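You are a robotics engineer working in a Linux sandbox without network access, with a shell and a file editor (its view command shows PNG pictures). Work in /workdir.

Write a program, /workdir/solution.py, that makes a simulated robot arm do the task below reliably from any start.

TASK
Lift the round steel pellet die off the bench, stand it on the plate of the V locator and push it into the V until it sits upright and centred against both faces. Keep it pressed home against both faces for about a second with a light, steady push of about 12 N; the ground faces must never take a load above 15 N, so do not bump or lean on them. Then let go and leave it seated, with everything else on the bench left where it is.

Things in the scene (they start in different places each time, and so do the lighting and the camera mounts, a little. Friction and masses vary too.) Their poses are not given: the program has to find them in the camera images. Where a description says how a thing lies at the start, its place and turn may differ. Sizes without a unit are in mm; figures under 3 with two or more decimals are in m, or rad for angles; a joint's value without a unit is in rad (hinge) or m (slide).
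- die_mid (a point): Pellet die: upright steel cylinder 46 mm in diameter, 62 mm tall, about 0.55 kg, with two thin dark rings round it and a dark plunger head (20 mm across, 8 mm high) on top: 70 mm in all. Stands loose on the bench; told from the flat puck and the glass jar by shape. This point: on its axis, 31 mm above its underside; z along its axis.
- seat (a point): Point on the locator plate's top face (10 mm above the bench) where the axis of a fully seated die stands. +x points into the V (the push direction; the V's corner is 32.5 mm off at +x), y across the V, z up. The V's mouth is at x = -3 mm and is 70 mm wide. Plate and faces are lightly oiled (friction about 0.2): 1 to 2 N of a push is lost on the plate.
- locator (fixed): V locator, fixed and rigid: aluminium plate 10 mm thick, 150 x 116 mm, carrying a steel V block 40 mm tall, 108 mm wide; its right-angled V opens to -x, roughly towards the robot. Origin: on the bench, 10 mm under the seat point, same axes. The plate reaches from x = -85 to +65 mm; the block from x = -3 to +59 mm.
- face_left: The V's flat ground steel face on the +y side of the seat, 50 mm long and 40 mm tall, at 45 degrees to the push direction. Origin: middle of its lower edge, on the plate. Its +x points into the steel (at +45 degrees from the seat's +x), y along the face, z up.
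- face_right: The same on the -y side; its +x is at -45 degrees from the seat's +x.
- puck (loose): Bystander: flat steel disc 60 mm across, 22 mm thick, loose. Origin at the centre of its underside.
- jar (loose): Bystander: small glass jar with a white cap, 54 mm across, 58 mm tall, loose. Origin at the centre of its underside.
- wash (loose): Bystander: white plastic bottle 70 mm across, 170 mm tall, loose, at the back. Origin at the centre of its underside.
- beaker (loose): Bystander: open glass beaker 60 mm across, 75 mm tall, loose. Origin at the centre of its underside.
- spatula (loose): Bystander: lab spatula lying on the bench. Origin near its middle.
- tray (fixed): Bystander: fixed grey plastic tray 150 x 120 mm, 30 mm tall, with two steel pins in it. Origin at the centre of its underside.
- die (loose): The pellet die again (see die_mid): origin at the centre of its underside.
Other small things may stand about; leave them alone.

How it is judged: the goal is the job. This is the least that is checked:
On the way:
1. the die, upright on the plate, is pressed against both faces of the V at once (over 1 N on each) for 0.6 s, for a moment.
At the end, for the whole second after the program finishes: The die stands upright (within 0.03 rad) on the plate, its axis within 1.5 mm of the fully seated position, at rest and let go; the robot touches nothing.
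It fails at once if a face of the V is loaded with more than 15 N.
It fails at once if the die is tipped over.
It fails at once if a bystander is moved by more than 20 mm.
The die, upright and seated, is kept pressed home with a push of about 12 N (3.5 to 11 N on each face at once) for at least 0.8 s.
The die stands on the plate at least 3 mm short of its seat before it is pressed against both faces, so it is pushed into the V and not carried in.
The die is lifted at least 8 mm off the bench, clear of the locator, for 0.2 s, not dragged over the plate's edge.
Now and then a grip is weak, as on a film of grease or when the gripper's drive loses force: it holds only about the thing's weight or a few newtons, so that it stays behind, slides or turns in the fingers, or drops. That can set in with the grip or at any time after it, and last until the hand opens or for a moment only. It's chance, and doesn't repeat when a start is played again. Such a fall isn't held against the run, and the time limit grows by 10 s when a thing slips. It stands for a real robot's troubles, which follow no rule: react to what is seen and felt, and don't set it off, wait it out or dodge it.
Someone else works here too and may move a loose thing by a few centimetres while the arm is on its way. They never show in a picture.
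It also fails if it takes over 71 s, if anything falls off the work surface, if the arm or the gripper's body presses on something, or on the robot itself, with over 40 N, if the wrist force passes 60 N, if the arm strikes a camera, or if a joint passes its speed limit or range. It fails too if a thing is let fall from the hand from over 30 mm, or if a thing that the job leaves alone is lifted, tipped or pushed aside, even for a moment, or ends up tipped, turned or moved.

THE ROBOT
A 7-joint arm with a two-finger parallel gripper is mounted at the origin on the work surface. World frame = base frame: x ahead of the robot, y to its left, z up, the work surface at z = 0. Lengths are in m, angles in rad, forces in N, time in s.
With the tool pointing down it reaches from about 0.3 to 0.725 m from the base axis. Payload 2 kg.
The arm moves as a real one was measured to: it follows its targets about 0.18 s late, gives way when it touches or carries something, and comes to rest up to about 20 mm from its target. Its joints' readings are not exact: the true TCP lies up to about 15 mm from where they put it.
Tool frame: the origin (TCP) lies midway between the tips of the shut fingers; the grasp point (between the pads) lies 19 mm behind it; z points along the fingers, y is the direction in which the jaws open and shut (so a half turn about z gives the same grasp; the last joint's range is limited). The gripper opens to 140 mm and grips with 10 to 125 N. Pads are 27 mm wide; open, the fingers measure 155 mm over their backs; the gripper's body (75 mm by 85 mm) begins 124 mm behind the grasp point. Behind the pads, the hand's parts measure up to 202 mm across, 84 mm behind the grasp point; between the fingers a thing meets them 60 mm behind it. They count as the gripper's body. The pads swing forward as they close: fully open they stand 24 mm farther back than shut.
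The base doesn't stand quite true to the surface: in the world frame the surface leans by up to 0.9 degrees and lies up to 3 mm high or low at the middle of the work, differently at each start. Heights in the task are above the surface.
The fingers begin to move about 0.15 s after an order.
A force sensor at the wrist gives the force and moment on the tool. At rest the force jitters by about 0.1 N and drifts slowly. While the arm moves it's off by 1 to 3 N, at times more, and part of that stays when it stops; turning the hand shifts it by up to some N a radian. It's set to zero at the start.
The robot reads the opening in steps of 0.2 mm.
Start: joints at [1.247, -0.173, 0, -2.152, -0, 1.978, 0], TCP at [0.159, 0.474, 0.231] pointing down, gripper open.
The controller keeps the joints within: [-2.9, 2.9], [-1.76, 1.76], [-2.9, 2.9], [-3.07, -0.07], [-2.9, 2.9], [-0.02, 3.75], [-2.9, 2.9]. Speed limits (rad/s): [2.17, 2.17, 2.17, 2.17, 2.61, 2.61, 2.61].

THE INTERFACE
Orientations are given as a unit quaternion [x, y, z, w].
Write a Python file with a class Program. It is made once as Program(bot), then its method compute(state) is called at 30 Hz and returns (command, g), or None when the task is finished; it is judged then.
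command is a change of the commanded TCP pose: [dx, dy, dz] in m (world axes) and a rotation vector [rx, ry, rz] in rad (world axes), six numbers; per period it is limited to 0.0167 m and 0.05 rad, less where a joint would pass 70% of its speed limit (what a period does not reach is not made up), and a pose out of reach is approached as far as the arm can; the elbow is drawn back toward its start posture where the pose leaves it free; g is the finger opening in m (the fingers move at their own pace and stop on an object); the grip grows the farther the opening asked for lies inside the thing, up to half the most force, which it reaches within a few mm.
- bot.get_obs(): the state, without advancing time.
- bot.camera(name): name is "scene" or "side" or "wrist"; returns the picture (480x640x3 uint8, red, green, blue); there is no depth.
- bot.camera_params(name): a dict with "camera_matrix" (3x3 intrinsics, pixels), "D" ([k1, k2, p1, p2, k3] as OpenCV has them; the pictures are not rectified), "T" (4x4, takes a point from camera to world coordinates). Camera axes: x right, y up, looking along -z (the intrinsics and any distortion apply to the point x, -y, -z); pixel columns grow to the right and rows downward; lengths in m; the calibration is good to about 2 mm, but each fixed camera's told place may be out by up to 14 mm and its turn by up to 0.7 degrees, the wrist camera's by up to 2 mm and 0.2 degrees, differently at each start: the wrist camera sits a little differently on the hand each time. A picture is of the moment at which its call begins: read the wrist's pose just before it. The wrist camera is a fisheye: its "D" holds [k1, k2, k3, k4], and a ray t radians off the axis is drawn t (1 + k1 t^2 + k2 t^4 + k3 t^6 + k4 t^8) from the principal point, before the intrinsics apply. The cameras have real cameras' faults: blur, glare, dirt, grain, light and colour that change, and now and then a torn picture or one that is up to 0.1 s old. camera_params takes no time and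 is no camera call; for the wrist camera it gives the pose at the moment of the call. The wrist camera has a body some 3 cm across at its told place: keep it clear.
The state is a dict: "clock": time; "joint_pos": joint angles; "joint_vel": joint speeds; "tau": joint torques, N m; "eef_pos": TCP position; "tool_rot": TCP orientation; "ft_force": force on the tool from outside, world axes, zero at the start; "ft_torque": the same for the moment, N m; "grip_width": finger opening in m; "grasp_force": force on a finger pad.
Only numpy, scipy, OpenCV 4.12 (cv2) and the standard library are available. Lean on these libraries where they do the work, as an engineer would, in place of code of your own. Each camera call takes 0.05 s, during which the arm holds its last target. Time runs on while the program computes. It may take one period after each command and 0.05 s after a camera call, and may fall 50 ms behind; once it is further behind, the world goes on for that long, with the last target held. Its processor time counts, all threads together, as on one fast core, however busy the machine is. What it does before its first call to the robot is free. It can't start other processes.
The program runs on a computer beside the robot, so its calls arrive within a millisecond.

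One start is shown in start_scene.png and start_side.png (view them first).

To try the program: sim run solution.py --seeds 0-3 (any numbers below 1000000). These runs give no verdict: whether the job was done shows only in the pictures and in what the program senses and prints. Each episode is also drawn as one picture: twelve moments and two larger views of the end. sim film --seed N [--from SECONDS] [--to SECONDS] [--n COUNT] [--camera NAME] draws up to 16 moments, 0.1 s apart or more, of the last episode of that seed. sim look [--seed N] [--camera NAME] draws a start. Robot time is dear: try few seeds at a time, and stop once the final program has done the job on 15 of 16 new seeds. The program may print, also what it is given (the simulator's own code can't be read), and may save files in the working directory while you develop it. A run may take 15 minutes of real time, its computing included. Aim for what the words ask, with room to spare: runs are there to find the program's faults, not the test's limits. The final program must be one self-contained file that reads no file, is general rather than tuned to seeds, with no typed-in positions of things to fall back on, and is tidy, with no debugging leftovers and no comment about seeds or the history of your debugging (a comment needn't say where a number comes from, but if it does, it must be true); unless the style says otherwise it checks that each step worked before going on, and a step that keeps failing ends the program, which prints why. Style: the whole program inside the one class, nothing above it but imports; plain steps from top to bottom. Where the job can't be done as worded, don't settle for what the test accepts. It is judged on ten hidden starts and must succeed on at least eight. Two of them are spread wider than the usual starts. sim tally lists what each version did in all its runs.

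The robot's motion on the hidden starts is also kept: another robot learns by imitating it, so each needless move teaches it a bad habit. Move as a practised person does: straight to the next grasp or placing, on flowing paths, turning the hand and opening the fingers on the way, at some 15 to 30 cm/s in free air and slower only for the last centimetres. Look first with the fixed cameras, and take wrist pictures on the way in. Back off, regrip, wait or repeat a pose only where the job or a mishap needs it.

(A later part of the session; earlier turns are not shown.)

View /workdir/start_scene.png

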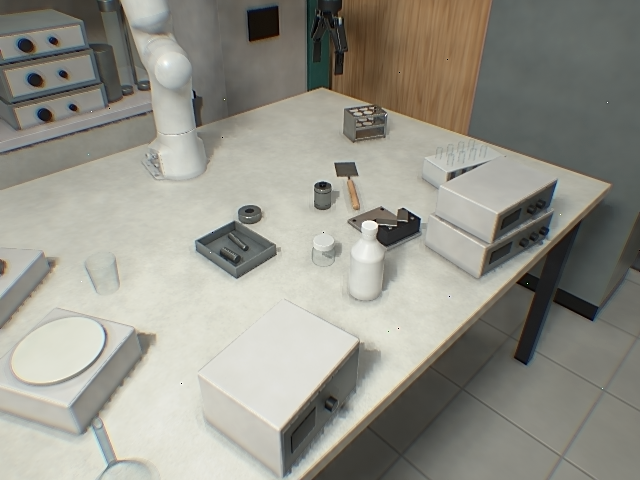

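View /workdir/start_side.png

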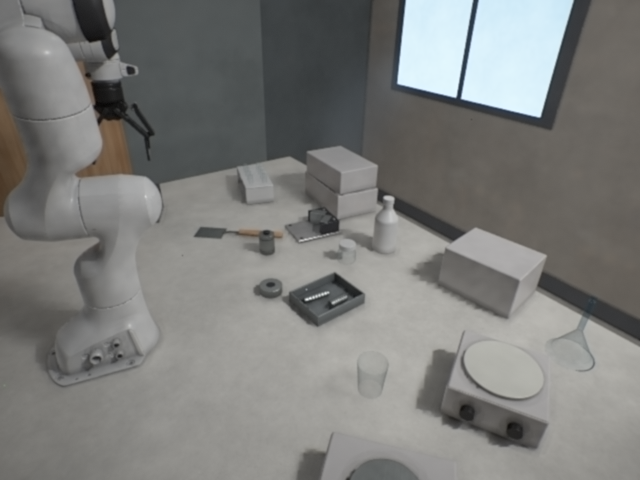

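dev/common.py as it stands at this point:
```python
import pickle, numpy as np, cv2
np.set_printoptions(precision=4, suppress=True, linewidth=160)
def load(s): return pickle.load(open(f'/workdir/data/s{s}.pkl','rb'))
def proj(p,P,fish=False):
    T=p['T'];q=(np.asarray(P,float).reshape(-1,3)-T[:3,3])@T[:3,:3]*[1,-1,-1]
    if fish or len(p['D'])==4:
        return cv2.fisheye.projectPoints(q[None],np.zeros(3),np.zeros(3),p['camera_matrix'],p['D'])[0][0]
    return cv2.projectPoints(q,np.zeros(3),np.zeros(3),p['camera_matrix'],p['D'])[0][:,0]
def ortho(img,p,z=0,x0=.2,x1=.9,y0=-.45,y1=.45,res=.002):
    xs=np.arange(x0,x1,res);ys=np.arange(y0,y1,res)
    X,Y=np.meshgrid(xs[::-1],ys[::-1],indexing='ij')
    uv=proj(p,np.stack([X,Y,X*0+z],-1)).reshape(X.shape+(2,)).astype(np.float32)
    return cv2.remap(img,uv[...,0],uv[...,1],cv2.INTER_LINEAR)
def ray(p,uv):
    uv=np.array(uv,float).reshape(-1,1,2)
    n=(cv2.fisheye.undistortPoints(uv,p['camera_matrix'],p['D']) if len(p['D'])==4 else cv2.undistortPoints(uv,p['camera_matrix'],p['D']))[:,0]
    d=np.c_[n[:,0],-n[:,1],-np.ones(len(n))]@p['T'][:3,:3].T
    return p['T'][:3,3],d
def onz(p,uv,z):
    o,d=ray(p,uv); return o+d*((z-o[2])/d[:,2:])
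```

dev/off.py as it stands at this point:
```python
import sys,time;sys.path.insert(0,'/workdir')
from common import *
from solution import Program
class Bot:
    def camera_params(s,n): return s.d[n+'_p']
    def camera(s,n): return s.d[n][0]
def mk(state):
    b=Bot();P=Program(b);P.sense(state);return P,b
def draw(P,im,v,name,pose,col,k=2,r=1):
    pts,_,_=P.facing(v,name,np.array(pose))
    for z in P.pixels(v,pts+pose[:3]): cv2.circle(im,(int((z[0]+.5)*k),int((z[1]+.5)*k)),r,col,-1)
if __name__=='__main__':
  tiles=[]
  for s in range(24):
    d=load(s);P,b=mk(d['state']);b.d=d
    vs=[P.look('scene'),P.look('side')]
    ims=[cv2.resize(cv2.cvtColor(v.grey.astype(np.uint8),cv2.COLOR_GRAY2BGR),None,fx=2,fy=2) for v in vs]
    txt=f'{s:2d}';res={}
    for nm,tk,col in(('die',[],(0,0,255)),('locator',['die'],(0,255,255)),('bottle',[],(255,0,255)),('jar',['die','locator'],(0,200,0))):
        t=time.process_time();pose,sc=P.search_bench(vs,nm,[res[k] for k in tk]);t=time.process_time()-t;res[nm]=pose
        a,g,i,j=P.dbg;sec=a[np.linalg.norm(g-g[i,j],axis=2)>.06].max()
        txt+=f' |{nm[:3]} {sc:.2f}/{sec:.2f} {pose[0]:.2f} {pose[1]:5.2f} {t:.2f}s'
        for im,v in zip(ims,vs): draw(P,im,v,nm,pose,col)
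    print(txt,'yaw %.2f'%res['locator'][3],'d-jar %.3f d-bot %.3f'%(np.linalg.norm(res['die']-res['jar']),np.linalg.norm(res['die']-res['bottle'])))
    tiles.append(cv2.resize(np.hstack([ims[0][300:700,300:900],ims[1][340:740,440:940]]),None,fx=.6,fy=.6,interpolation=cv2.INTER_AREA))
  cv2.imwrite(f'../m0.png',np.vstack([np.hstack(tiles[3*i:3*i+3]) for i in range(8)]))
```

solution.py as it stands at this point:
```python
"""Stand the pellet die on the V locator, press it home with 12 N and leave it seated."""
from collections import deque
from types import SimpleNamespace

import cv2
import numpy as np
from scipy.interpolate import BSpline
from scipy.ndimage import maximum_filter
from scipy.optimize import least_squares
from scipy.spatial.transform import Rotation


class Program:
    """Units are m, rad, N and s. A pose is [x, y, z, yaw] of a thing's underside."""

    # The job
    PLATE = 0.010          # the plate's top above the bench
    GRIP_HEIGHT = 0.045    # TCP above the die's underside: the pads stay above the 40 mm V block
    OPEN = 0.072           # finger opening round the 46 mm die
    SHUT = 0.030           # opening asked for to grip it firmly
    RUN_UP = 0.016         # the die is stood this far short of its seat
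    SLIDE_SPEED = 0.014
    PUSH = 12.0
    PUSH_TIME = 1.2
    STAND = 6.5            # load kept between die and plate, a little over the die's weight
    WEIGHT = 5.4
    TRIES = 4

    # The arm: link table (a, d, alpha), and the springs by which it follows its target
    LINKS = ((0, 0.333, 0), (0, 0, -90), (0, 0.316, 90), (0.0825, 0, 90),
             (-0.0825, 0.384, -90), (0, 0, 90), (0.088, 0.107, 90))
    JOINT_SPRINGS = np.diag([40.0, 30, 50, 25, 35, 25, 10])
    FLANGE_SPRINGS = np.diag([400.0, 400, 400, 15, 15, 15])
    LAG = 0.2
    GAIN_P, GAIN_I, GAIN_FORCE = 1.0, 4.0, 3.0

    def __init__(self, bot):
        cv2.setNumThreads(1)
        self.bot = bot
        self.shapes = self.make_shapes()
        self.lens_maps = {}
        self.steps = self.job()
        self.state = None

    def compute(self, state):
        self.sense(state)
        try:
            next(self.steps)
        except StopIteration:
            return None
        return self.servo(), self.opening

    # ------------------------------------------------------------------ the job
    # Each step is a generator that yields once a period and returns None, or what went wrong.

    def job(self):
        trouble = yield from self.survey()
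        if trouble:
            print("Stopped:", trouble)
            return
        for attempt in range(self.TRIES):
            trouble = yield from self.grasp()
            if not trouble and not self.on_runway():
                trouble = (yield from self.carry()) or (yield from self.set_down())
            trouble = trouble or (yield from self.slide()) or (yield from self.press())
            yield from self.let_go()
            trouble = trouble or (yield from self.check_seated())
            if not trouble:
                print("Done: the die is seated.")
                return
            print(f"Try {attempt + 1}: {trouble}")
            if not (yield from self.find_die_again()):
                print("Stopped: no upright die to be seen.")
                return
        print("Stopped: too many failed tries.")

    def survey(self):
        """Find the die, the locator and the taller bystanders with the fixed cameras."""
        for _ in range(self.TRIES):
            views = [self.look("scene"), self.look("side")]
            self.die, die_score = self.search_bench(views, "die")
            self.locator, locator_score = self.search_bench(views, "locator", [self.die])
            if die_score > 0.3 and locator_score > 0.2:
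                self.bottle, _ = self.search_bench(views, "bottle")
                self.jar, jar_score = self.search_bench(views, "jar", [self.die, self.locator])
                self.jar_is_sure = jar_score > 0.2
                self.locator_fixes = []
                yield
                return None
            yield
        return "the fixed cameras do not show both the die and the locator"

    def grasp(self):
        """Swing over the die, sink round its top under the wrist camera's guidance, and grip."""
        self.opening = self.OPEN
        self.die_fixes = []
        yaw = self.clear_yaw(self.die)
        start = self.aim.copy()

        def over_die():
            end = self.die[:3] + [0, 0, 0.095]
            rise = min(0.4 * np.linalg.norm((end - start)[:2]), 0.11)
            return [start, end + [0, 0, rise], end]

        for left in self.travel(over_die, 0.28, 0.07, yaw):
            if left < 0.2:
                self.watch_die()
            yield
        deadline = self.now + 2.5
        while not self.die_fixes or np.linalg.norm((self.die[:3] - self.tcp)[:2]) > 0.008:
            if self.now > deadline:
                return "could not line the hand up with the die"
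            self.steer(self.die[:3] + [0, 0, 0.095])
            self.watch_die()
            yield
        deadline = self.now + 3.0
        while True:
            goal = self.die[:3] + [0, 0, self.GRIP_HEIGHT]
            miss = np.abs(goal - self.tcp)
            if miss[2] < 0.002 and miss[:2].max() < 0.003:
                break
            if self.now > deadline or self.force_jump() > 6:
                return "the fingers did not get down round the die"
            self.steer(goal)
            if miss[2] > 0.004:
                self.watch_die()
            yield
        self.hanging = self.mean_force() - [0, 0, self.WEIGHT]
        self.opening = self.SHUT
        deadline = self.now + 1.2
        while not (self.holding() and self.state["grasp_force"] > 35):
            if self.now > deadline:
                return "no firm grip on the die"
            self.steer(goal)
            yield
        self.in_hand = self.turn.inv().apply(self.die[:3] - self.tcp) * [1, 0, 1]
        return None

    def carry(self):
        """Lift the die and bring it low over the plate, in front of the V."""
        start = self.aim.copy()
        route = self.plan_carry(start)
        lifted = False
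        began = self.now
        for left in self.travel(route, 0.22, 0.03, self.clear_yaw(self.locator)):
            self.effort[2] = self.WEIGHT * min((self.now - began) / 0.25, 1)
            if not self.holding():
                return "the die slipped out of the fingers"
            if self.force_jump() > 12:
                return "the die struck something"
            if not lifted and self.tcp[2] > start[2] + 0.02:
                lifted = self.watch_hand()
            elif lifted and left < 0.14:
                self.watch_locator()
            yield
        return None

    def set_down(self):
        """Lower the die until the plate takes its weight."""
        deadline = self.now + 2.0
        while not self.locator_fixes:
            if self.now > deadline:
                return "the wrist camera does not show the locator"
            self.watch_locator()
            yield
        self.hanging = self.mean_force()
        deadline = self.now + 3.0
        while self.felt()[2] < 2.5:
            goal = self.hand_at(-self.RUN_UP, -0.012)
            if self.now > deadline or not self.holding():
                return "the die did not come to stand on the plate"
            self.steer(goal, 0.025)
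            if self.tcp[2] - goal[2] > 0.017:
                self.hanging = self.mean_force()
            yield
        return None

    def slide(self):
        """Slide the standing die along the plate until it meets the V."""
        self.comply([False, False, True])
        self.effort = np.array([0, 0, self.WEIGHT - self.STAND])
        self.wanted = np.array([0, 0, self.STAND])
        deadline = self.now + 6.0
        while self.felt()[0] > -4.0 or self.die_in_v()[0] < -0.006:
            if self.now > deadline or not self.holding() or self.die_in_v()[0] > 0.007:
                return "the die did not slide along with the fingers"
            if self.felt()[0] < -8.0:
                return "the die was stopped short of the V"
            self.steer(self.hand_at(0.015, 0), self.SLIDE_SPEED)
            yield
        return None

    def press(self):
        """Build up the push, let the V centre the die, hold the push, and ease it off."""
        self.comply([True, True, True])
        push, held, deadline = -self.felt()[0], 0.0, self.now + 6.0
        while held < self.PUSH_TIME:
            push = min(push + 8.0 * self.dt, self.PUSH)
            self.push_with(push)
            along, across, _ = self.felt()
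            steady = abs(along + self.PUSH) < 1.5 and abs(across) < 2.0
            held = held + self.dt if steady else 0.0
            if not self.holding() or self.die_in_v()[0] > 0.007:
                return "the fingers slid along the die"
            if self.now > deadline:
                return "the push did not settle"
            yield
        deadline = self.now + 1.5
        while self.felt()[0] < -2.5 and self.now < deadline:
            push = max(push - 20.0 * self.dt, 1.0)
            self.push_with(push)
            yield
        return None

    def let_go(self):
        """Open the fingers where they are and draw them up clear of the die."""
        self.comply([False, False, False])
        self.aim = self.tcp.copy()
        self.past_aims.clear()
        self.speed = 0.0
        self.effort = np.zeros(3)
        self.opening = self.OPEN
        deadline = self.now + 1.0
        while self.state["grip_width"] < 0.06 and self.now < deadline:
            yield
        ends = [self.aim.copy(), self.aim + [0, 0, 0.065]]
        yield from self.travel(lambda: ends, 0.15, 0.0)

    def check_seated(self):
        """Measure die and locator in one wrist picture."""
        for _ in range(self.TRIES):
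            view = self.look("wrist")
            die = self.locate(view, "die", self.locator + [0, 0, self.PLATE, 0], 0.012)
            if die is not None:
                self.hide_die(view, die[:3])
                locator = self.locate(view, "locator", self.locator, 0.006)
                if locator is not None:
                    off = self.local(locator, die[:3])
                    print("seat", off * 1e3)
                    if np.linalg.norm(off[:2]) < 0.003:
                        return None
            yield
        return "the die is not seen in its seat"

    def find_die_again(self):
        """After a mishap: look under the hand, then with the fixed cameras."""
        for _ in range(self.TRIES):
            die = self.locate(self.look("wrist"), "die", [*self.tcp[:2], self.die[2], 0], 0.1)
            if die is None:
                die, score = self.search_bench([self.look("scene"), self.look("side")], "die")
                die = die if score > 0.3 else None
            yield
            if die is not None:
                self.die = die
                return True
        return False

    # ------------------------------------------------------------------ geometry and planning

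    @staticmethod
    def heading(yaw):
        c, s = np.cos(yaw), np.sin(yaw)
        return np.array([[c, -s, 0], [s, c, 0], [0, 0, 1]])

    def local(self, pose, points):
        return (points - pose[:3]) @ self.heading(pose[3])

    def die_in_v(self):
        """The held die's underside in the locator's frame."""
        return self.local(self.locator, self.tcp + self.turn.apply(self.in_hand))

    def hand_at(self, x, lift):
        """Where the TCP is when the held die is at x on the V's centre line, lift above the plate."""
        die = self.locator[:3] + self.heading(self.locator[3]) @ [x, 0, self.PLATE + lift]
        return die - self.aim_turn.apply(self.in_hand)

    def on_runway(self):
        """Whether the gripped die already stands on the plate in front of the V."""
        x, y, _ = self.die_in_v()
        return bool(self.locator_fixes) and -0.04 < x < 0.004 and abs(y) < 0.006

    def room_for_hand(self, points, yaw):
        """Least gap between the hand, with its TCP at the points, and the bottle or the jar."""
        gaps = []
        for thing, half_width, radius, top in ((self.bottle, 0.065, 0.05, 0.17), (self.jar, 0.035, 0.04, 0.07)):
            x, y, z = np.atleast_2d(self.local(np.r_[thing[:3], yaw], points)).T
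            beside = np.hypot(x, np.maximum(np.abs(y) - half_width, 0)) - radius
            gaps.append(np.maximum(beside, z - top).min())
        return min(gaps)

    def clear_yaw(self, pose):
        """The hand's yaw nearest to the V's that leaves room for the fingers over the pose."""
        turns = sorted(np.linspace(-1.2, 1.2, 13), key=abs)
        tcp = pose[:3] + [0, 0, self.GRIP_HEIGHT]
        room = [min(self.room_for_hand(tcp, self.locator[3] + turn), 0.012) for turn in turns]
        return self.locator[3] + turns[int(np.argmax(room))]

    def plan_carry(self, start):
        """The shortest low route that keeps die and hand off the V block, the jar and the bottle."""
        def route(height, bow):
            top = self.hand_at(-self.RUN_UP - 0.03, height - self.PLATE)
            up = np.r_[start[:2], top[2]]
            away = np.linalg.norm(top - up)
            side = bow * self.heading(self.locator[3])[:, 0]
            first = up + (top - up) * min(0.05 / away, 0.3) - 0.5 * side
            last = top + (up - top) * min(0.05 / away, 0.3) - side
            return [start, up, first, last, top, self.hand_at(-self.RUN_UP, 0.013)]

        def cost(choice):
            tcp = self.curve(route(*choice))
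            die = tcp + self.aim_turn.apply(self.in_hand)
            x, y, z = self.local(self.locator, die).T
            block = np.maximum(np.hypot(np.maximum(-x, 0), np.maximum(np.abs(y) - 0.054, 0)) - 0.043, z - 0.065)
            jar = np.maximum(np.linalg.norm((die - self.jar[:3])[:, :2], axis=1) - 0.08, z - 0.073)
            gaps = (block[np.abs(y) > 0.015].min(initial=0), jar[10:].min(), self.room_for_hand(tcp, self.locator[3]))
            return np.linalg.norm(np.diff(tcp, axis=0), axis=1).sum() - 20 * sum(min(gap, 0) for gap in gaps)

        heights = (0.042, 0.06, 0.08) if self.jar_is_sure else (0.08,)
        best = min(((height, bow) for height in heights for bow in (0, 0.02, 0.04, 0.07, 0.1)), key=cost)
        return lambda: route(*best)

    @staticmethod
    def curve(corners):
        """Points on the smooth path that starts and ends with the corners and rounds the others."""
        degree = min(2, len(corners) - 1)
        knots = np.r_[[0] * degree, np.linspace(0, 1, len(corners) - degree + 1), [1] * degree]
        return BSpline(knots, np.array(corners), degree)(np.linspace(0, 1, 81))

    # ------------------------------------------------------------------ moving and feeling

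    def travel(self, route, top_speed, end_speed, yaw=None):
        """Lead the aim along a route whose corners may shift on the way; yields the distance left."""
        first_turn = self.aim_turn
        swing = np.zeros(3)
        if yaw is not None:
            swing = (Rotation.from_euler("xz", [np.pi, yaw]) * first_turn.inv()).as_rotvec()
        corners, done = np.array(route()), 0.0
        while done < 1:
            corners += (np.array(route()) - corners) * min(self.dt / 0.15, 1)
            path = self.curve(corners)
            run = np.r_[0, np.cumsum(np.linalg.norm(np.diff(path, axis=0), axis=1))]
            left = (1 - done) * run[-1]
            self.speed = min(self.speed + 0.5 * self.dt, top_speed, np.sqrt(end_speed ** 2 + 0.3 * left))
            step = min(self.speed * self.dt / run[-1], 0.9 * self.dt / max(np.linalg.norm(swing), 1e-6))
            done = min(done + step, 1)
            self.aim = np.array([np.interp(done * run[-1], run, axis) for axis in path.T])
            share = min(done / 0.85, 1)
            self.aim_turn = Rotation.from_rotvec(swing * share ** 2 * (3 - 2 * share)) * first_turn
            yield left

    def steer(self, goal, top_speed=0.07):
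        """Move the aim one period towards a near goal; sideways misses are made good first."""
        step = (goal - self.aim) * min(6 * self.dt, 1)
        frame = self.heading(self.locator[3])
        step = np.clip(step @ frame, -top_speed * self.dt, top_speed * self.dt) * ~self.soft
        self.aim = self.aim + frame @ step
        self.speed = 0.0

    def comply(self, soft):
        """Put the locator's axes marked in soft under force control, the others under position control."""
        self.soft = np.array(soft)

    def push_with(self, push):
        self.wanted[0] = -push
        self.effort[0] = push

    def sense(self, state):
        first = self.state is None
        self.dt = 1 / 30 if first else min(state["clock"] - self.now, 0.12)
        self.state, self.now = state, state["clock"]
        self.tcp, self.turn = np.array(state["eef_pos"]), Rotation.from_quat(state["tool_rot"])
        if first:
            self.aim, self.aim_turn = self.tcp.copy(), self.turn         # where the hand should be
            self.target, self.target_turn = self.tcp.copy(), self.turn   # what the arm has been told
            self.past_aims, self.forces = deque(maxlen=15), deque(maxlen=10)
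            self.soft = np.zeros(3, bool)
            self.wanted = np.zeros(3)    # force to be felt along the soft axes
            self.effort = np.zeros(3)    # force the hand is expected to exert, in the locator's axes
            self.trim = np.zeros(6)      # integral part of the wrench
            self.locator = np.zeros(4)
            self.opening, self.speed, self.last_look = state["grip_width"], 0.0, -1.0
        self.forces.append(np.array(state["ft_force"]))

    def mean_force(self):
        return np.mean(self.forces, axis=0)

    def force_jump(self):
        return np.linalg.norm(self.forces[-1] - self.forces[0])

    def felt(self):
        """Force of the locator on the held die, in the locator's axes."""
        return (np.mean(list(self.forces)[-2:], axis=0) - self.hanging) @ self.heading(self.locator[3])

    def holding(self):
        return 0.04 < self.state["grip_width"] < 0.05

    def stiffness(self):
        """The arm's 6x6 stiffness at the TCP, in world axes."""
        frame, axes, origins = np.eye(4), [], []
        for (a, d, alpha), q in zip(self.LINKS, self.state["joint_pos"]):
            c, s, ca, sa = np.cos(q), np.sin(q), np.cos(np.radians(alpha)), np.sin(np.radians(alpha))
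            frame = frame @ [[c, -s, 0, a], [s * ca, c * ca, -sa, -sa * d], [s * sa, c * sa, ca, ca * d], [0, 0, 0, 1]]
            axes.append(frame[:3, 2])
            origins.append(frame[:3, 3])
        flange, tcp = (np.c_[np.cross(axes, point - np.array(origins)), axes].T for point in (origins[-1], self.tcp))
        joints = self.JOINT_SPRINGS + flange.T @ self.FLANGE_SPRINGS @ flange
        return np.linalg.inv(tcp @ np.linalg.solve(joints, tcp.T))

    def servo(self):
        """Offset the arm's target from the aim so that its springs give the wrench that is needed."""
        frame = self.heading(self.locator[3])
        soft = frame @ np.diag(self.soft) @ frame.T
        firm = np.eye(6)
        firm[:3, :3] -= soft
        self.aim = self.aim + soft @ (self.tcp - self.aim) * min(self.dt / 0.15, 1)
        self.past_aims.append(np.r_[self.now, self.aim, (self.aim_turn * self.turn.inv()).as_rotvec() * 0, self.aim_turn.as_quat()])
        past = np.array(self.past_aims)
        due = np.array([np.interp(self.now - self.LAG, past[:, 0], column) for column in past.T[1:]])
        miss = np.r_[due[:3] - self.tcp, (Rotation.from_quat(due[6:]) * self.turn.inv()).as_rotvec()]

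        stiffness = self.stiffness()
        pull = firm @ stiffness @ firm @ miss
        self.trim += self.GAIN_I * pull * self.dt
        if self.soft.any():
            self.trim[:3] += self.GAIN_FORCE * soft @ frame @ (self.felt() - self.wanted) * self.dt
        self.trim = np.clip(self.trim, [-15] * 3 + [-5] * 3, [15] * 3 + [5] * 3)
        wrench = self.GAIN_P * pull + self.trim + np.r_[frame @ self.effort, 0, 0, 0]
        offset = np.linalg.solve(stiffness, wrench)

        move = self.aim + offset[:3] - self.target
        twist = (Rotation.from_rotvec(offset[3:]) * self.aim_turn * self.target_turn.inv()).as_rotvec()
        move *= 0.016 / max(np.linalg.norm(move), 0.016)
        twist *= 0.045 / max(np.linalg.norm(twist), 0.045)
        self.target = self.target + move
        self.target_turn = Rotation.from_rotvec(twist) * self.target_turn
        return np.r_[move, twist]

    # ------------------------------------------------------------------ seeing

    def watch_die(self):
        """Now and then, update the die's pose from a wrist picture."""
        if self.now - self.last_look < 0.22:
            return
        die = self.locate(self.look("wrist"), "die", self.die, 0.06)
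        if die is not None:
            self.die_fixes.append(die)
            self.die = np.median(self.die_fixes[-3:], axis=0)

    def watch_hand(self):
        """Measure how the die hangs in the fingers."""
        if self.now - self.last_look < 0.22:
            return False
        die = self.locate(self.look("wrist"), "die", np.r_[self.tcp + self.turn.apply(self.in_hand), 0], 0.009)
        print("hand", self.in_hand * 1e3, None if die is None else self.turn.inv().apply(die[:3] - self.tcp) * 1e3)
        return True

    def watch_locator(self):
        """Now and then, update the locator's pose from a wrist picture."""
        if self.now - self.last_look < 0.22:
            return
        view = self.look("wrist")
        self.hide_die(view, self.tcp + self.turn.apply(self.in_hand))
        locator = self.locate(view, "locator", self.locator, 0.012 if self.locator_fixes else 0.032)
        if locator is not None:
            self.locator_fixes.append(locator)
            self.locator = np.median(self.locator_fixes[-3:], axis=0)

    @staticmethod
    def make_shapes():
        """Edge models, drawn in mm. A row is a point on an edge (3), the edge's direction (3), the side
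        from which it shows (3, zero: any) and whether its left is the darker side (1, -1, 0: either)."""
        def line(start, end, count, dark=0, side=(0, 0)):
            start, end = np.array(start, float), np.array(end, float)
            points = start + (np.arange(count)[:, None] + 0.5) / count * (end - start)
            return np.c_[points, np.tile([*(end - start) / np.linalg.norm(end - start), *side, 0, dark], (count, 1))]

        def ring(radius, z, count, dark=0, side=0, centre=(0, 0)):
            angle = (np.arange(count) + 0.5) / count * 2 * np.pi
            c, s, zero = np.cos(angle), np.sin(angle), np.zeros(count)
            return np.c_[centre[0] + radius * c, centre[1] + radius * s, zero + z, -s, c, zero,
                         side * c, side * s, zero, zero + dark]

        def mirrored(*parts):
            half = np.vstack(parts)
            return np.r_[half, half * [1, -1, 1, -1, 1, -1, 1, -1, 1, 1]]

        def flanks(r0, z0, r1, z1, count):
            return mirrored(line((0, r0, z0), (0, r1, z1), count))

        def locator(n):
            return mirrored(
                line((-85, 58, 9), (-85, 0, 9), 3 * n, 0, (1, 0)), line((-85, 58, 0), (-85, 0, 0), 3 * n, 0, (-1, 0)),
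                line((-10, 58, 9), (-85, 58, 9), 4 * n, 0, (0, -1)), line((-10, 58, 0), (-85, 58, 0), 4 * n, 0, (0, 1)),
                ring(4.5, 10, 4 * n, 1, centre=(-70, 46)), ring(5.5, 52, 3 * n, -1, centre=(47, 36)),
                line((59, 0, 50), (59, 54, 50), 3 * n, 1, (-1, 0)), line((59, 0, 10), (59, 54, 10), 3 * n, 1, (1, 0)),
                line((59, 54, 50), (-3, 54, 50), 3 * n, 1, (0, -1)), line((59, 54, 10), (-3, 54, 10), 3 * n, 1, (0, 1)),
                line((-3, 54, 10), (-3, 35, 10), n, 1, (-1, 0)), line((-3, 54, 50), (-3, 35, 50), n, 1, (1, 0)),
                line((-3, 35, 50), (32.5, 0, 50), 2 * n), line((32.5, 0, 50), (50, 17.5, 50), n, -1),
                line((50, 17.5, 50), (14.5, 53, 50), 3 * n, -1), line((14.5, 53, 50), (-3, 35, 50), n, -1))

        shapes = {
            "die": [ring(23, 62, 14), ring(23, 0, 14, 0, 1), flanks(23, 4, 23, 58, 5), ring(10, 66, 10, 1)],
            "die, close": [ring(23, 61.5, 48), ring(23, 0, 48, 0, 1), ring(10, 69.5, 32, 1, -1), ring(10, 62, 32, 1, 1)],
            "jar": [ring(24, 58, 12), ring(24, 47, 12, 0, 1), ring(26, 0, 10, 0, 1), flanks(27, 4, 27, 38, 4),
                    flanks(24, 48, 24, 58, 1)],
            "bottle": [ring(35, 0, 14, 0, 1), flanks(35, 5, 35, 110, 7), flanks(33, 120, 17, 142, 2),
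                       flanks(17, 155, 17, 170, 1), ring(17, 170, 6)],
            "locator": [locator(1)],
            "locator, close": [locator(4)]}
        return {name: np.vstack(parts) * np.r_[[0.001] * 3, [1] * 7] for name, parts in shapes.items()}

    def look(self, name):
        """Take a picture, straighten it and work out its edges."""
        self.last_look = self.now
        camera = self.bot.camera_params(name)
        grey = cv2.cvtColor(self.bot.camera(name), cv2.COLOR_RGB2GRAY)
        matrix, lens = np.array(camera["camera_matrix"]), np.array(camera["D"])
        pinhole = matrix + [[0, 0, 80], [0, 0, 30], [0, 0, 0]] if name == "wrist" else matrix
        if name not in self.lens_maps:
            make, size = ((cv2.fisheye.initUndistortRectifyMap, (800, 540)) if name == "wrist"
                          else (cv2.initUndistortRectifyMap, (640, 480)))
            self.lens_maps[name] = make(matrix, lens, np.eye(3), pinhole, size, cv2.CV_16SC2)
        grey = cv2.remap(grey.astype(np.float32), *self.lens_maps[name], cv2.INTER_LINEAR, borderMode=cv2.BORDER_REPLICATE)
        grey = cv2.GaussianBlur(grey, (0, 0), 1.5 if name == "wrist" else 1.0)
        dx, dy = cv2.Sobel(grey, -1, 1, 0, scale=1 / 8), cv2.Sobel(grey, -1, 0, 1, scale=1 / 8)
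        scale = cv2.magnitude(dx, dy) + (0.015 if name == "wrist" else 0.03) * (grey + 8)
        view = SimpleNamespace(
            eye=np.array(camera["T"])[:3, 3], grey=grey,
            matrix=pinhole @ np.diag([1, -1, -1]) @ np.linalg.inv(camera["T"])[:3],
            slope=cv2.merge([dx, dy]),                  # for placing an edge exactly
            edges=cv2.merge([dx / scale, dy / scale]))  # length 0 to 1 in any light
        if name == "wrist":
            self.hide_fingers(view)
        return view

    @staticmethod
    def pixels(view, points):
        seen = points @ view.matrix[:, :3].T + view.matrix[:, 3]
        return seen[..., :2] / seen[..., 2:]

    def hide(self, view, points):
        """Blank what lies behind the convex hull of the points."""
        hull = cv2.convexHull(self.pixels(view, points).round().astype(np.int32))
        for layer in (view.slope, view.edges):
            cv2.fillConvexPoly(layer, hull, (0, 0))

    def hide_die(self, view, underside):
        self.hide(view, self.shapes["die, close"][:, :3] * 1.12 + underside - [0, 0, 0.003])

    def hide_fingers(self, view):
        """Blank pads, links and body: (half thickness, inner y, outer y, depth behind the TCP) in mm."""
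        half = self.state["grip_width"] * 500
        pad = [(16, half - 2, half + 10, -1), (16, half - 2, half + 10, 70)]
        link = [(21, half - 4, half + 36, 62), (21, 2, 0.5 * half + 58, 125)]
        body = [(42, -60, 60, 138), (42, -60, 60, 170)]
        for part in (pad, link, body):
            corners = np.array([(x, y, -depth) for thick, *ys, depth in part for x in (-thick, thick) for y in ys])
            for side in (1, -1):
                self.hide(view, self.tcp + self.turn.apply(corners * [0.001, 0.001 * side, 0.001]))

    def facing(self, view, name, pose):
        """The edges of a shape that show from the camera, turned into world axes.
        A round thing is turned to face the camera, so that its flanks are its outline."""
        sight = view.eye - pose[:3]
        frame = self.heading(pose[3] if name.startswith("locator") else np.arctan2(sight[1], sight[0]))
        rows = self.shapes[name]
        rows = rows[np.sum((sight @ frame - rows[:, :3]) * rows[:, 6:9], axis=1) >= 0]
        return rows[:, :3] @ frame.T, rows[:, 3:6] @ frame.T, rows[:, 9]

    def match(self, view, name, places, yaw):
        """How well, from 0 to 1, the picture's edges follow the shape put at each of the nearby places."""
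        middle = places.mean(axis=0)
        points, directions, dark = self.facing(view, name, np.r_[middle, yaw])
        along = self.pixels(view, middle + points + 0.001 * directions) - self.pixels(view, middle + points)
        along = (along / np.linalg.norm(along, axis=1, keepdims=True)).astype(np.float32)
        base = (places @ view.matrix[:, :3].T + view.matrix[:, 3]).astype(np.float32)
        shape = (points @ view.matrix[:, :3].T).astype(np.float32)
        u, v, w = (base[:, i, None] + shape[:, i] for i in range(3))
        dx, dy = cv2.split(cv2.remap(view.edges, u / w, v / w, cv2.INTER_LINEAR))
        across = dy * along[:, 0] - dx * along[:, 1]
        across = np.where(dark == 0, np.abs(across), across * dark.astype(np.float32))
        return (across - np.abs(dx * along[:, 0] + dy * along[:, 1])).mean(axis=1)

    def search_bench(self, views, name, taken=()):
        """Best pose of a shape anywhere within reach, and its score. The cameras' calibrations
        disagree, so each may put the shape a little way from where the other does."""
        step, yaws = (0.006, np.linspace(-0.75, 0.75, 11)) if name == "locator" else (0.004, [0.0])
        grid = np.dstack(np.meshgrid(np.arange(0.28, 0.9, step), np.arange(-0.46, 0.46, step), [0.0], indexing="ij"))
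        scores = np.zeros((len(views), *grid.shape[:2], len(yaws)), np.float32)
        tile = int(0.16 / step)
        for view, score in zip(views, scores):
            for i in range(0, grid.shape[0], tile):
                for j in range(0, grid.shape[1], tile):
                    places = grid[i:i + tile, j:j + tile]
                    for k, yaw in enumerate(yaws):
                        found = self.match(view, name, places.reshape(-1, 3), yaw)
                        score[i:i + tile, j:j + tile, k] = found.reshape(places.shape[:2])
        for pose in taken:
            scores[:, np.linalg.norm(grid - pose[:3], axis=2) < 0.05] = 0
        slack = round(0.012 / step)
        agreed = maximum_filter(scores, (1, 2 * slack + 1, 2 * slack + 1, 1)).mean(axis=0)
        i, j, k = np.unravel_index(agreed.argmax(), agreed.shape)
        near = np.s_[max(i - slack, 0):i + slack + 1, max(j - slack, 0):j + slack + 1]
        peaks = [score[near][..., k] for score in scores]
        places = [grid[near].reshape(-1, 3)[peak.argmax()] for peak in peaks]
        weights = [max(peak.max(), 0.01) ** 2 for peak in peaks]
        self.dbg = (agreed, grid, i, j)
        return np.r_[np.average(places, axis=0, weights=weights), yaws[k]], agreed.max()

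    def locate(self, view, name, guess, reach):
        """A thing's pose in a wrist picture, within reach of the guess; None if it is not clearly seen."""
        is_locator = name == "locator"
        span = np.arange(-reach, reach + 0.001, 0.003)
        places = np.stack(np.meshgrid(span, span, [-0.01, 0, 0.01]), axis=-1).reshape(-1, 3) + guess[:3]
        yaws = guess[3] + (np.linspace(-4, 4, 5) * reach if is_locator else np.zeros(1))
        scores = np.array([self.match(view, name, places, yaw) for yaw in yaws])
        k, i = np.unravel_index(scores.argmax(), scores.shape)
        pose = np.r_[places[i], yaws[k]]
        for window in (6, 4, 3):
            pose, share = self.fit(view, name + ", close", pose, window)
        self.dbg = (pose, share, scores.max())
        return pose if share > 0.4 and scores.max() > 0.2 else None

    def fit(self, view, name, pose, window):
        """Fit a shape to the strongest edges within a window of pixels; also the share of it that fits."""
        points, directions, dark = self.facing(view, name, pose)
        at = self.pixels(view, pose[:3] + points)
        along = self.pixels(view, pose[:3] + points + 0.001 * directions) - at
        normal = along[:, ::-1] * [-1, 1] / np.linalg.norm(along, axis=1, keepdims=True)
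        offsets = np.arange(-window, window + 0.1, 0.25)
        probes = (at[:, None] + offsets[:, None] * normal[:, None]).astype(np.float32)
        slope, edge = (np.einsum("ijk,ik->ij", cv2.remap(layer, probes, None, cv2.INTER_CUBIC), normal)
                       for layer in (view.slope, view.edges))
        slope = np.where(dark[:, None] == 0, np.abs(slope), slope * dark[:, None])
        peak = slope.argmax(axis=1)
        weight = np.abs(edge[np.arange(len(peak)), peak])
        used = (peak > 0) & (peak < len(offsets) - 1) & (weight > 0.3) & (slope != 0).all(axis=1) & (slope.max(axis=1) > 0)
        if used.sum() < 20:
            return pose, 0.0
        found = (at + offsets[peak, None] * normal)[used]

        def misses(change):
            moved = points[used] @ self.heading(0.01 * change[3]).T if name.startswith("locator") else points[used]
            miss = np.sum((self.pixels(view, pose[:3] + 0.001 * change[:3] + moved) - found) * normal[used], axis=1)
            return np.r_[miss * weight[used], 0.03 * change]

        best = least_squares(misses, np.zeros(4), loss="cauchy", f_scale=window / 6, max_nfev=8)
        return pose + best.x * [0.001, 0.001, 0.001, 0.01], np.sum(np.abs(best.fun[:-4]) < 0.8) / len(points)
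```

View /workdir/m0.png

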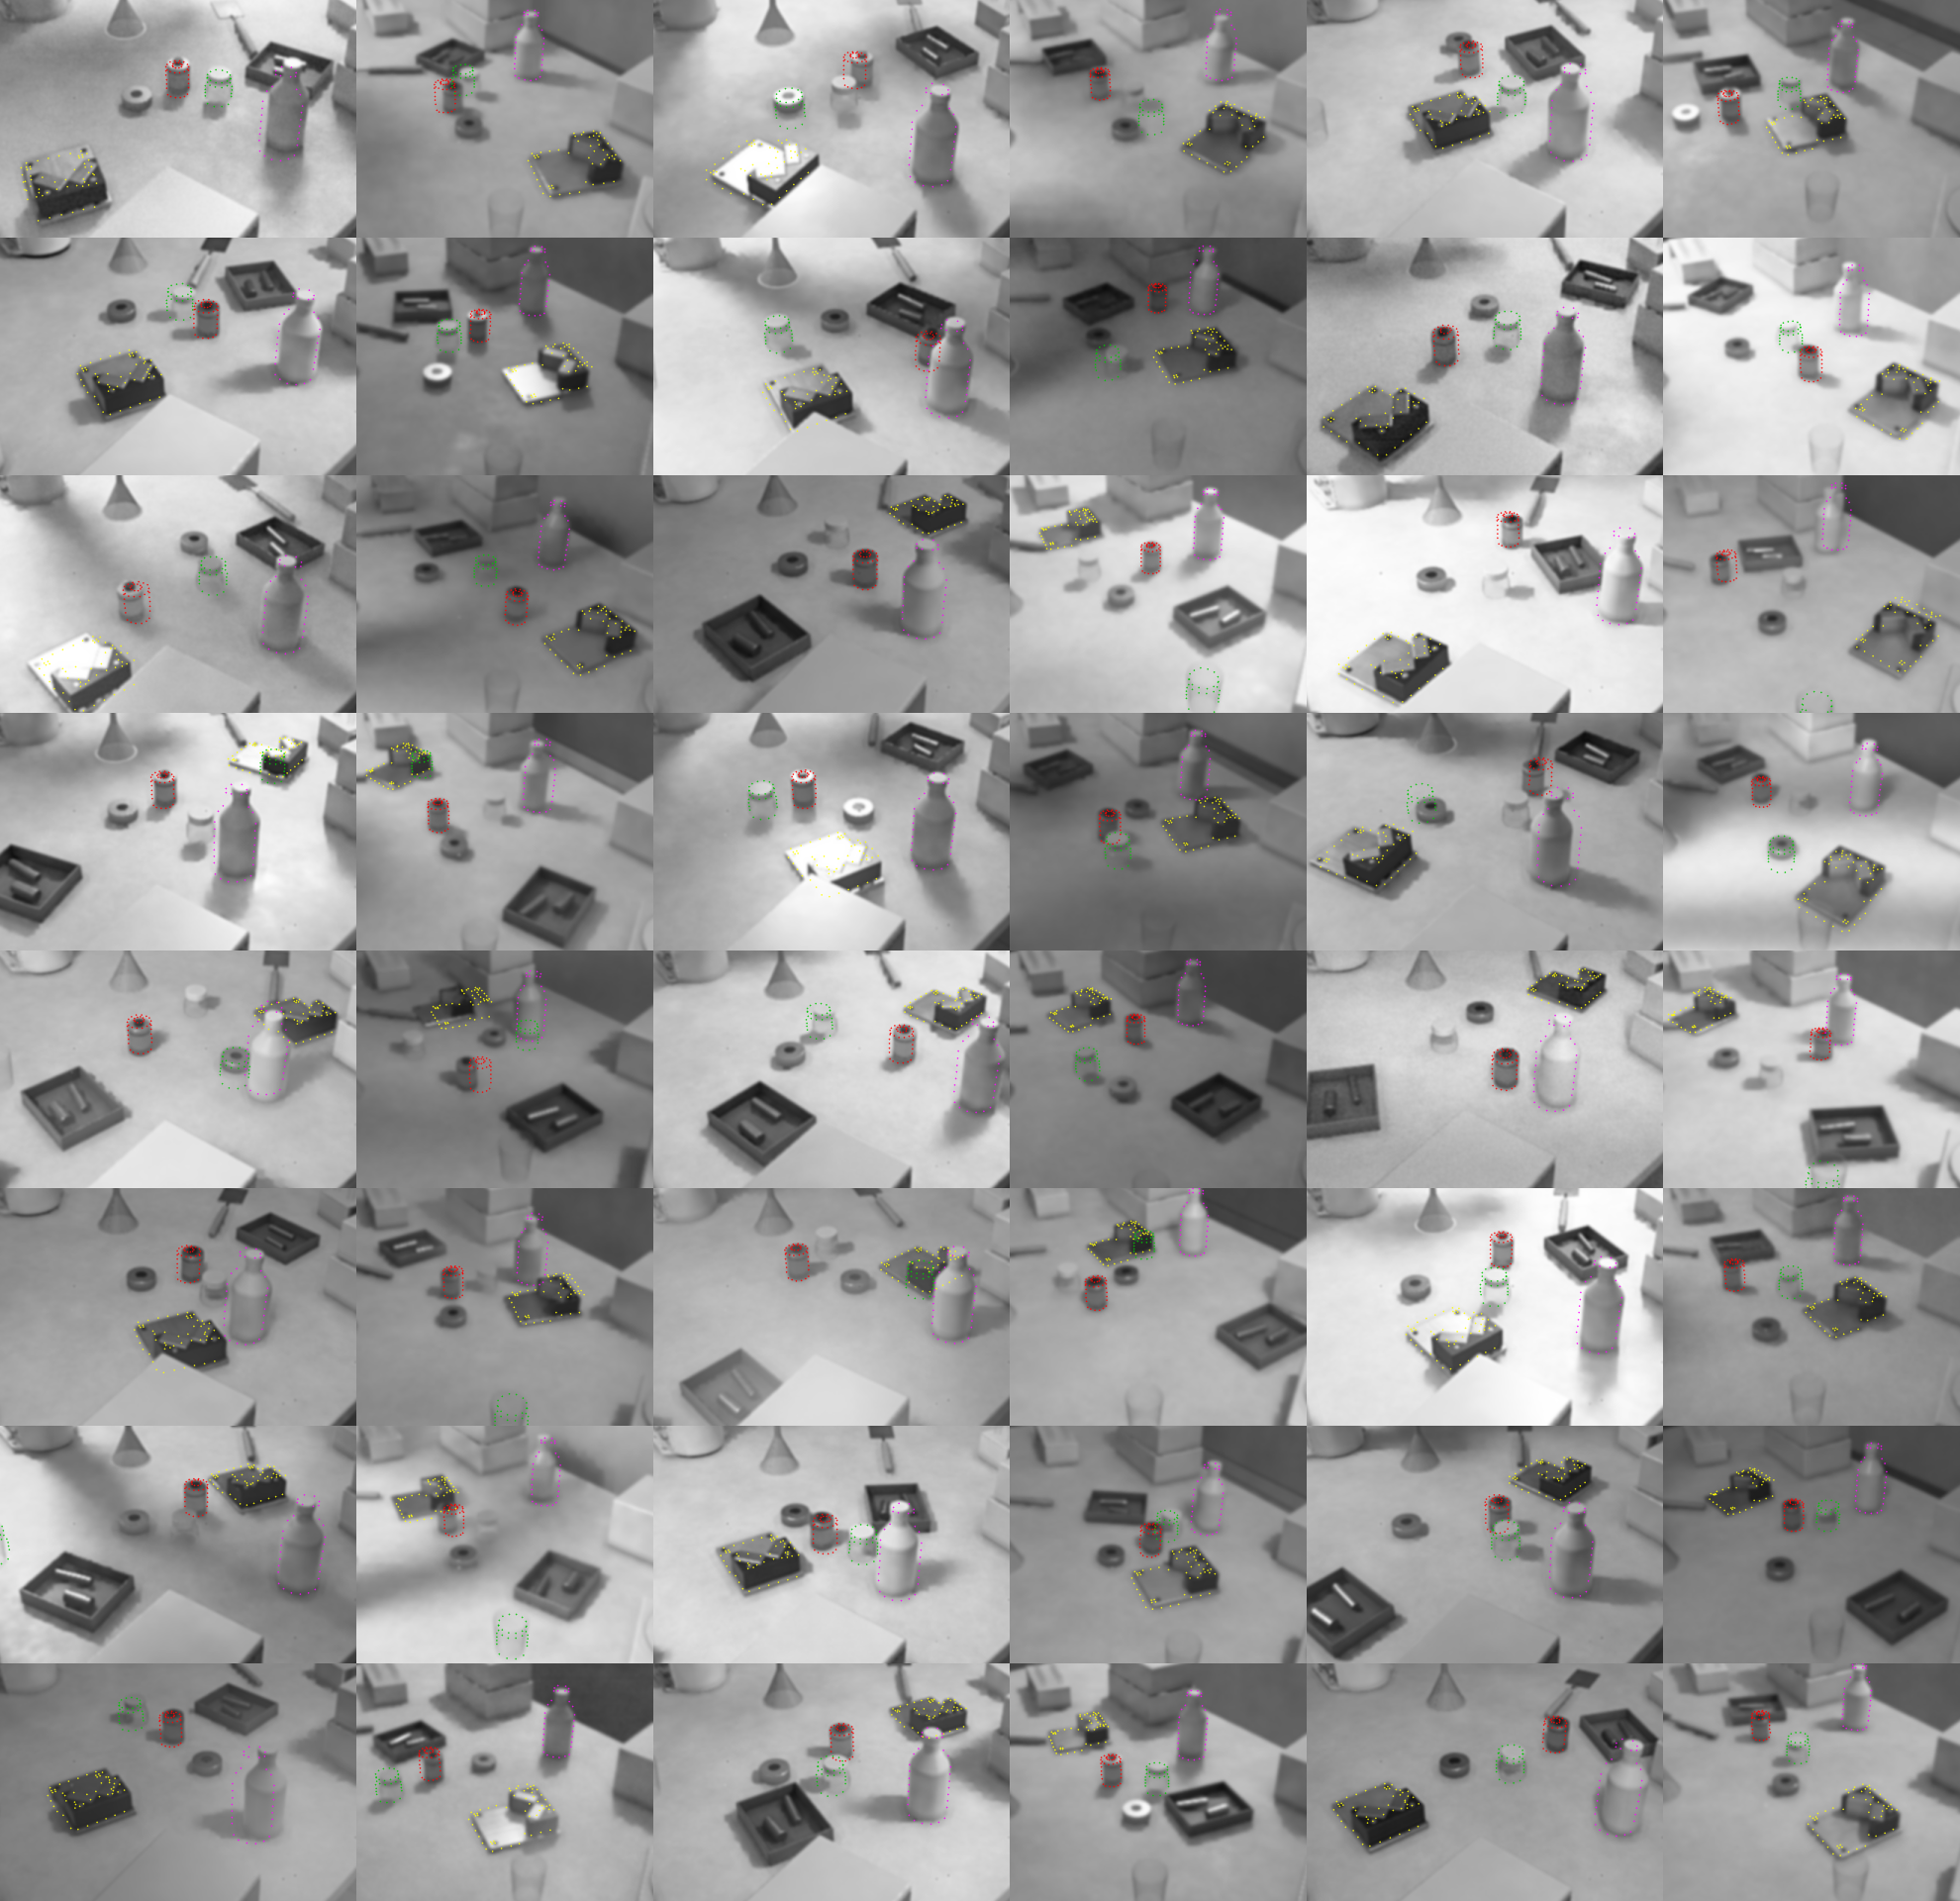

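```bash
cd /workdir; python3 - <<'E'
import re
s=open('solution.py').read()
def rep(a,b):
    global s
    assert s.count(a)==1,(s.count(a),a); s=s.replace(a,b)
def between(a,b,new):
    global s
    i=s.index(a);j=s.index(b,i);s=s[:i]+new+s[j:]
rep('OPEN = 0.072 ','OPEN = 0.068 ')
rep('    RUN_UP =','    CARRY_HEIGHT = 0.080   # the die\'s underside clears the jar, the puck, the tray and the V block\n    RUN_UP =')
between('    def survey','    def grasp','''    def survey(self):
        """Find the die, the locator and the tall bottle with the fixed cameras."""
        for _ in range(self.TRIES):
            views = [self.look("scene", 3), self.look("side", 3)]
            self.die, die_score = self.search_bench(views, "die")
            self.locator, locator_score = self.search_bench(views, "locator")
            self.bottle, _ = self.search_bench(views, "bottle")
            yield
            if die_score > 0.3 and locator_score > 0.11:
                return None
        return "the fixed cameras do not show both the die and the locator"

''')
rep('        self.lens_maps = {}\n','        self.lens_maps = {}\n        self.die_fixes, self.locator_fixes = [], []\n')
between('    def room_for_hand','    @staticmethod\n    def curve','''    def room_for_hand(self, points, yaw):
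        """Least gap, seen from above, between the bottle and the hand with its TCP at the points."""
        x, y, _ = np.atleast_2d(self.local(np.r_[self.bottle[:3], yaw], points)).T
        return np.hypot(x, np.maximum(np.abs(y) - 0.055, 0)).min() - 0.055

    def clear_yaw(self, pose):
        """The hand's yaw nearest to the V's that keeps it off the bottle when it is over the pose."""
        yaws = self.locator[3] + np.array(sorted(np.linspace(-1.2, 1.2, 13), key=abs))
        return max(yaws, key=lambda yaw: min(self.room_for_hand(pose[:3], yaw), 0.02))

    def plan_carry(self, start):
        """An arch from the start to just above the plate, bowed towards the robot if the bottle is near."""
        def route(bow):
            top = self.hand_at(-self.RUN_UP - 0.005, self.CARRY_HEIGHT - self.PLATE)
            up = np.r_[start[:2], top[2]]
            shoulder = (top - up) * min(0.1 / np.linalg.norm(top - up), 0.4)
            side = bow * self.heading(self.locator[3])[:, 0]
            return [start, up, up + shoulder - side, top - shoulder - side, top, self.hand_at(-self.RUN_UP, 0.012)]

        def room(bow):
            return min(self.room_for_hand(self.curve(route(bow))[20:-20], self.locator[3]), 0.035)

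        best = max((0, 0.02, 0.04, 0.07, 0.1), key=room)
        return lambda: route(best)

''')
between('            "jar": [','            "bottle"','')
rep('def look(self, name):\n        """Take a picture, straighten it and work out its edges."""','def look(self, name, shots=1):\n        """Take a picture, or the median of several, straighten it and work out its edges."""')
rep('        grey = cv2.cvtColor(self.bot.camera(name), cv2.COLOR_RGB2GRAY)\n','        greys = [cv2.cvtColor(self.bot.camera(name), cv2.COLOR_RGB2GRAY) for _ in range(shots)]\n        grey = np.median(greys, axis=0) if shots > 1 else greys[0]\n')
rep('def search_bench(self, views, name, taken=()):','def search_bench(self, views, name):')
between('        for pose in taken:','        slack =','')
rep('slack = round(0.012 / step)','slack = round(0.016 / step)')
rep('(0.006, np.linspace(-0.75, 0.75, 11))','(0.008, np.linspace(-0.75, 0.75, 11))')
rep('tile = int(0.16 / step)','tile = 40')
rep('[self.look("scene"), self.look("side")], "die")','[self.look("scene", 3), self.look("side", 3)], "die")')
rep(' (self.aim_turn * self.turn.inv()).as_rotvec() * 0,','')
rep('due[6:]','due[3:]')
open('solution.py','w').write(s)
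E
cd dev; python3 - <<'E'
s=open('off.py').read()
s=s.replace("def camera(s,n): return s.d[n][0]","k=0\n    def camera(s,n): s.k+=1; return s.d[n][s.k%len(s.d[n])]").replace("P.look('scene'),P.look('side')","P.look('scene',3),P.look('side',3)").replace(",('jar',['die','locator'],(0,200,0))","").replace(",[res[k] for k in tk]","").replace("np.linalg.norm(res['die']-res['jar'])","0")
open('off.py','w').write(s)
E
python3 off.py
cat > wrap.txt <<'E'

import pickle, time
Base = Program
class Program(Base):
    def __init__(self, bot):
        self.log=[]; self.pics=[]; self.fits=[]; self.real=bot
        outer=self
        class B:
            def camera_params(s,n): return bot.camera_params(n)
            def get_obs(s): return bot.get_obs()
            def camera(s,n):
                p=bot.camera_params(n); im=bot.camera(n); outer.pics.append(dict(name=n,p=p,im=im,state=outer.state,step=outer.where())); return im
        Base.__init__(self,B())
    def where(self):
        g=self.steps
        try: return g.gi_yieldfrom.__name__
        except Exception: return getattr(self,'_w','?')
    def locate(self,view,name,guess,reach):
        r=Base.locate(self,view,name,guess,reach)
        self.fits.append(dict(pic=len(self.pics)-1,name=name,guess=np.array(guess),reach=reach,res=r,t=self.now,in_hand=getattr(self,'in_hand',None)))
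        return r
    def compute(self,state):
        t=time.process_time()
        r=Base.compute(self,state); self._w=self.where()
        self.log.append(dict(state,step=self._w,aim=self.aim.copy(),aim_turn=self.aim_turn.as_quat(),target=self.target.copy(),trim=self.trim.copy(),
            felt=self.felt() if hasattr(self,'hanging') else np.zeros(3),inv=self.die_in_v() if hasattr(self,'in_hand') else np.zeros(3),loc=self.locator.copy(),die=np.array(getattr(self,'die',np.zeros(4))),cpu=time.process_time()-t,g=self.opening))
        if r is None or len(self.log)%45==0:
            if not hasattr(self,'fn'):
                self.fn='/workdir/data/run_%d.pkl'%int(time.time()*1e6); print(self.fn); self.f=open(self.fn,'wb'); self.n=[0,0,0]
            L=(self.log,self.pics,self.fits)
            pickle.dump([x[n:] for x,n in zip(L,self.n)],self.f); self.f.flush(); self.n=[len(x) for x in L]
        return r
E
cat > go.sh <<'E'
#!/bin/bash
cd /workdir; cat solution.py dev/wrap.txt $2 > dev/logged.py
sim run dev/logged.py --seeds $1 > dev/last.log; grep -v /workdir/data/run_ dev/last.log
python3 - <<'P'
import re,os
t=open('/workdir/dev/last.log').read()
for b in re.split(r'(?m)^(?=seed \d+:)',t):
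    m=re.match(r'seed (\d+):.*?(/workdir/data/run_\d+.pkl)',b,re.S)
    if m: os.rename(m[2],f'/workdir/data/r{m[1]}.pkl')
P
E
chmod +x go.sh
cat > rep.py <<'E'
import sys
from common import *
from scipy.spatial.transform import Rotation as R
def run(s):
    L=[[],[],[]];f=open(f'/workdir/data/r{s}.pkl','rb')
    while True:
        try:
            for a,b in zip(L,pickle.load(f)): a+=b
        except EOFError: return L
def f(v,n=1,w=6): return ' '.join(f'{x:{w}.{n}f}' for x in v)
if __name__=='__main__':
    log,pics,fits=run(sys.argv[1]);k=int(sys.argv[2]);t0=float(sys.argv[3]) if len(sys.argv)>3 else 0
    for l in log[::k]:
        if l['clock']<t0: continue
        e=(R.from_quat(l['tool_rot'])*R.from_quat(l['aim_turn']).inv()).as_rotvec()
        print(f"{l['clock']:5.2f} {l['step'][:7]:7s}",f(l['eef_pos']*1e3),'|e',f((l['eef_pos']-l['aim'])*1e3,1,5),'|r',f(e*1e3,0,3),'|F',f(l['felt'],1,5),'|V',f(l['inv']*1e3),'|I',f(l['trim'],1,4),f"|g {l['grip_width']*1e3:.1f} {l['grasp_force']:.0f}")
    for x in fits: print(f"{x['t']:.2f} {x['pic']} {x['name']}",None if x['res'] is None else f(x['res']*1e3))
    print('cpu',np.sort([l['cpu'] for l in log])[::-1][:12].round(3),np.median([l['cpu'] for l in log]))
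E
```

```text
 0 |die 0.52/0.26 0.48  0.02 0.14s |loc 0.31/0.04 0.56 -0.32 0.50s |bot 0.44/0.21 0.74  0.04 0.13s yaw -0.45 d-jar 0.000 d-bot 0.255
 1 |die 0.49/0.25 0.52  0.07 0.15s |loc 0.32/0.09 0.62 -0.25 0.56s |bot 0.45/0.20 0.80 -0.05 0.14s yaw 0.15 d-jar 0.000 d-bot 0.308
 2 |die 0.50/0.23 0.44  0.03 0.15s |loc 0.32/0.08 0.56 -0.12 0.55s |bot 0.50/0.24 0.75 -0.02 0.13s yaw -0.30 d-jar 0.000 d-bot 0.312
 3 |die 0.53/0.27 0.57  0.01 0.15s |loc 0.46/0.07 0.58 -0.21 0.39s |bot 0.48/0.25 0.77  0.04 0.09s yaw -0.30 d-jar 0.000 d-bot 0.202
 4 |die 0.43/0.25 0.68  0.09 0.15s |loc 0.31/0.07 0.61 -0.15 0.55s |bot 0.48/0.22 0.78  0.02 0.13s yaw -0.30 d-jar 0.000 d-bot 0.120
 5 |die 0.62/0.24 0.53 -0.11 0.16s |loc 0.37/0.06 0.59 -0.31 0.48s |bot 0.50/0.28 0.74 -0.03 0.11s yaw 0.15 d-jar 0.000 d-bot 0.233
 6 |die 0.52/0.26 0.55 -0.14 0.18s |loc 0.30/0.08 0.62 -0.30 0.66s |bot 0.36/0.21 0.79 -0.00 0.15s yaw -0.15 d-jar 0.000 d-bot 0.270
 7 |die 0.57/0.24 0.59  0.01 0.18s |loc 0.24/0.08 0.53  0.30 0.65s |bot 0.48/0.25 0.75 -0.02 0.15s yaw -0.30 d-jar 0.000 d-bot 0.165
 8 |die 0.54/0.20 0.46  0.10 0.18s |loc 0.27/0.06 0.63 -0.31 0.66s |bot 0.33/0.23 0.78  0.06 0.15s yaw 0.15 d-jar 0.000 d-bot 0.321
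 9 |die 0.53/0.22 0.46  0.03 0.18s |loc 0.21/0.09 0.52  0.31 0.67s |bot 0.53/0.27 0.71 -0.03 0.16s yaw 0.30 d-jar 0.000 d-bot 0.256
10 |die 0.53/0.28 0.49 -0.01 0.16s |loc 0.29/0.03 0.68 -0.12 0.51s |bot 0.49/0.22 0.78  0.03 0.09s yaw -0.30 d-jar 0.000 d-bot 0.294
11 |die 0.52/0.24 0.53  0.11 0.11s |loc 0.50/0.05 0.48 -0.27 0.44s |bot 0.32/0.23 0.72 -0.06 0.09s yaw 0.30 d-jar 0.000 d-bot 0.258
12 |die 0.52/0.20 0.47 -0.07 0.11s |loc 0.20/0.04 0.63  0.23 0.42s |bot 0.41/0.19 0.72  0.02 0.10s yaw -0.30 d-jar 0.000 d-bot 0.270
13 |die 0.56/0.23 0.62  0.08 0.12s |loc 0.32/0.07 0.59  0.27 0.51s |bot 0.48/0.22 0.81  0.07 0.09s yaw 0.00 d-jar 0.000 d-bot 0.184
14 |die 0.56/0.22 0.63 -0.04 0.11s |loc 0.31/0.09 0.51  0.29 0.42s |bot 0.40/0.19 0.73 -0.01 0.11s yaw 0.15 d-jar 0.000 d-bot 0.098
15 |die 0.54/0.19 0.52  0.05 0.10s |loc 0.24/0.07 0.66 -0.13 0.43s |bot 0.39/0.24 0.71 -0.02 0.09s yaw -0.45 d-jar 0.000 d-bot 0.204
16 |die 0.56/0.27 0.45 -0.01 0.13s |loc 0.29/0.06 0.65  0.17 0.45s |bot 0.41/0.19 0.79  0.06 0.14s yaw -0.15 d-jar 0.000 d-bot 0.352
17 |die 0.50/0.24 0.47  0.08 0.15s |loc 0.26/0.09 0.60 -0.17 0.42s |bot 0.54/0.24 0.78  0.02 0.09s yaw -0.15 d-jar 0.000 d-bot 0.316
18 |die 0.43/0.22 0.52  0.05 0.11s |loc 0.36/0.07 0.55  0.18 0.43s |bot 0.35/0.20 0.80  0.02 0.09s yaw -0.30 d-jar 0.000 d-bot 0.284
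19 |die 0.54/0.24 0.54 -0.05 0.14s |loc 0.40/0.04 0.51 -0.18 0.41s |bot 0.44/0.23 0.72 -0.03 0.09s yaw -0.30 d-jar 0.000 d-bot 0.181
20 |die 0.56/0.21 0.56  0.02 0.11s |loc 0.35/0.11 0.55  0.21 0.45s |bot 0.39/0.19 0.78 -0.02 0.10s yaw 0.00 d-jar 0.000 d-bot 0.218
21 |die 0.51/0.20 0.45  0.05 0.16s |loc 0.30/0.07 0.49 -0.20 0.40s |bot 0.51/0.30 0.76 -0.06 0.09s yaw -0.30 d-jar 0.000 d-bot 0.327
22 |die 0.47/0.26 0.50  0.04 0.10s |loc 0.27/0.07 0.55  0.26 0.41s |bot 0.47/0.26 0.74  0.02 0.10s yaw -0.30 d-jar 0.000 d-bot 0.241
23 |die 0.49/0.23 0.53  0.15 0.10s |loc 0.39/0.06 0.49 -0.26 0.38s |bot 0.51/0.20 0.78  0.05 0.10s yaw -0.15 d-jar 0.000 d-bot 0.260
```

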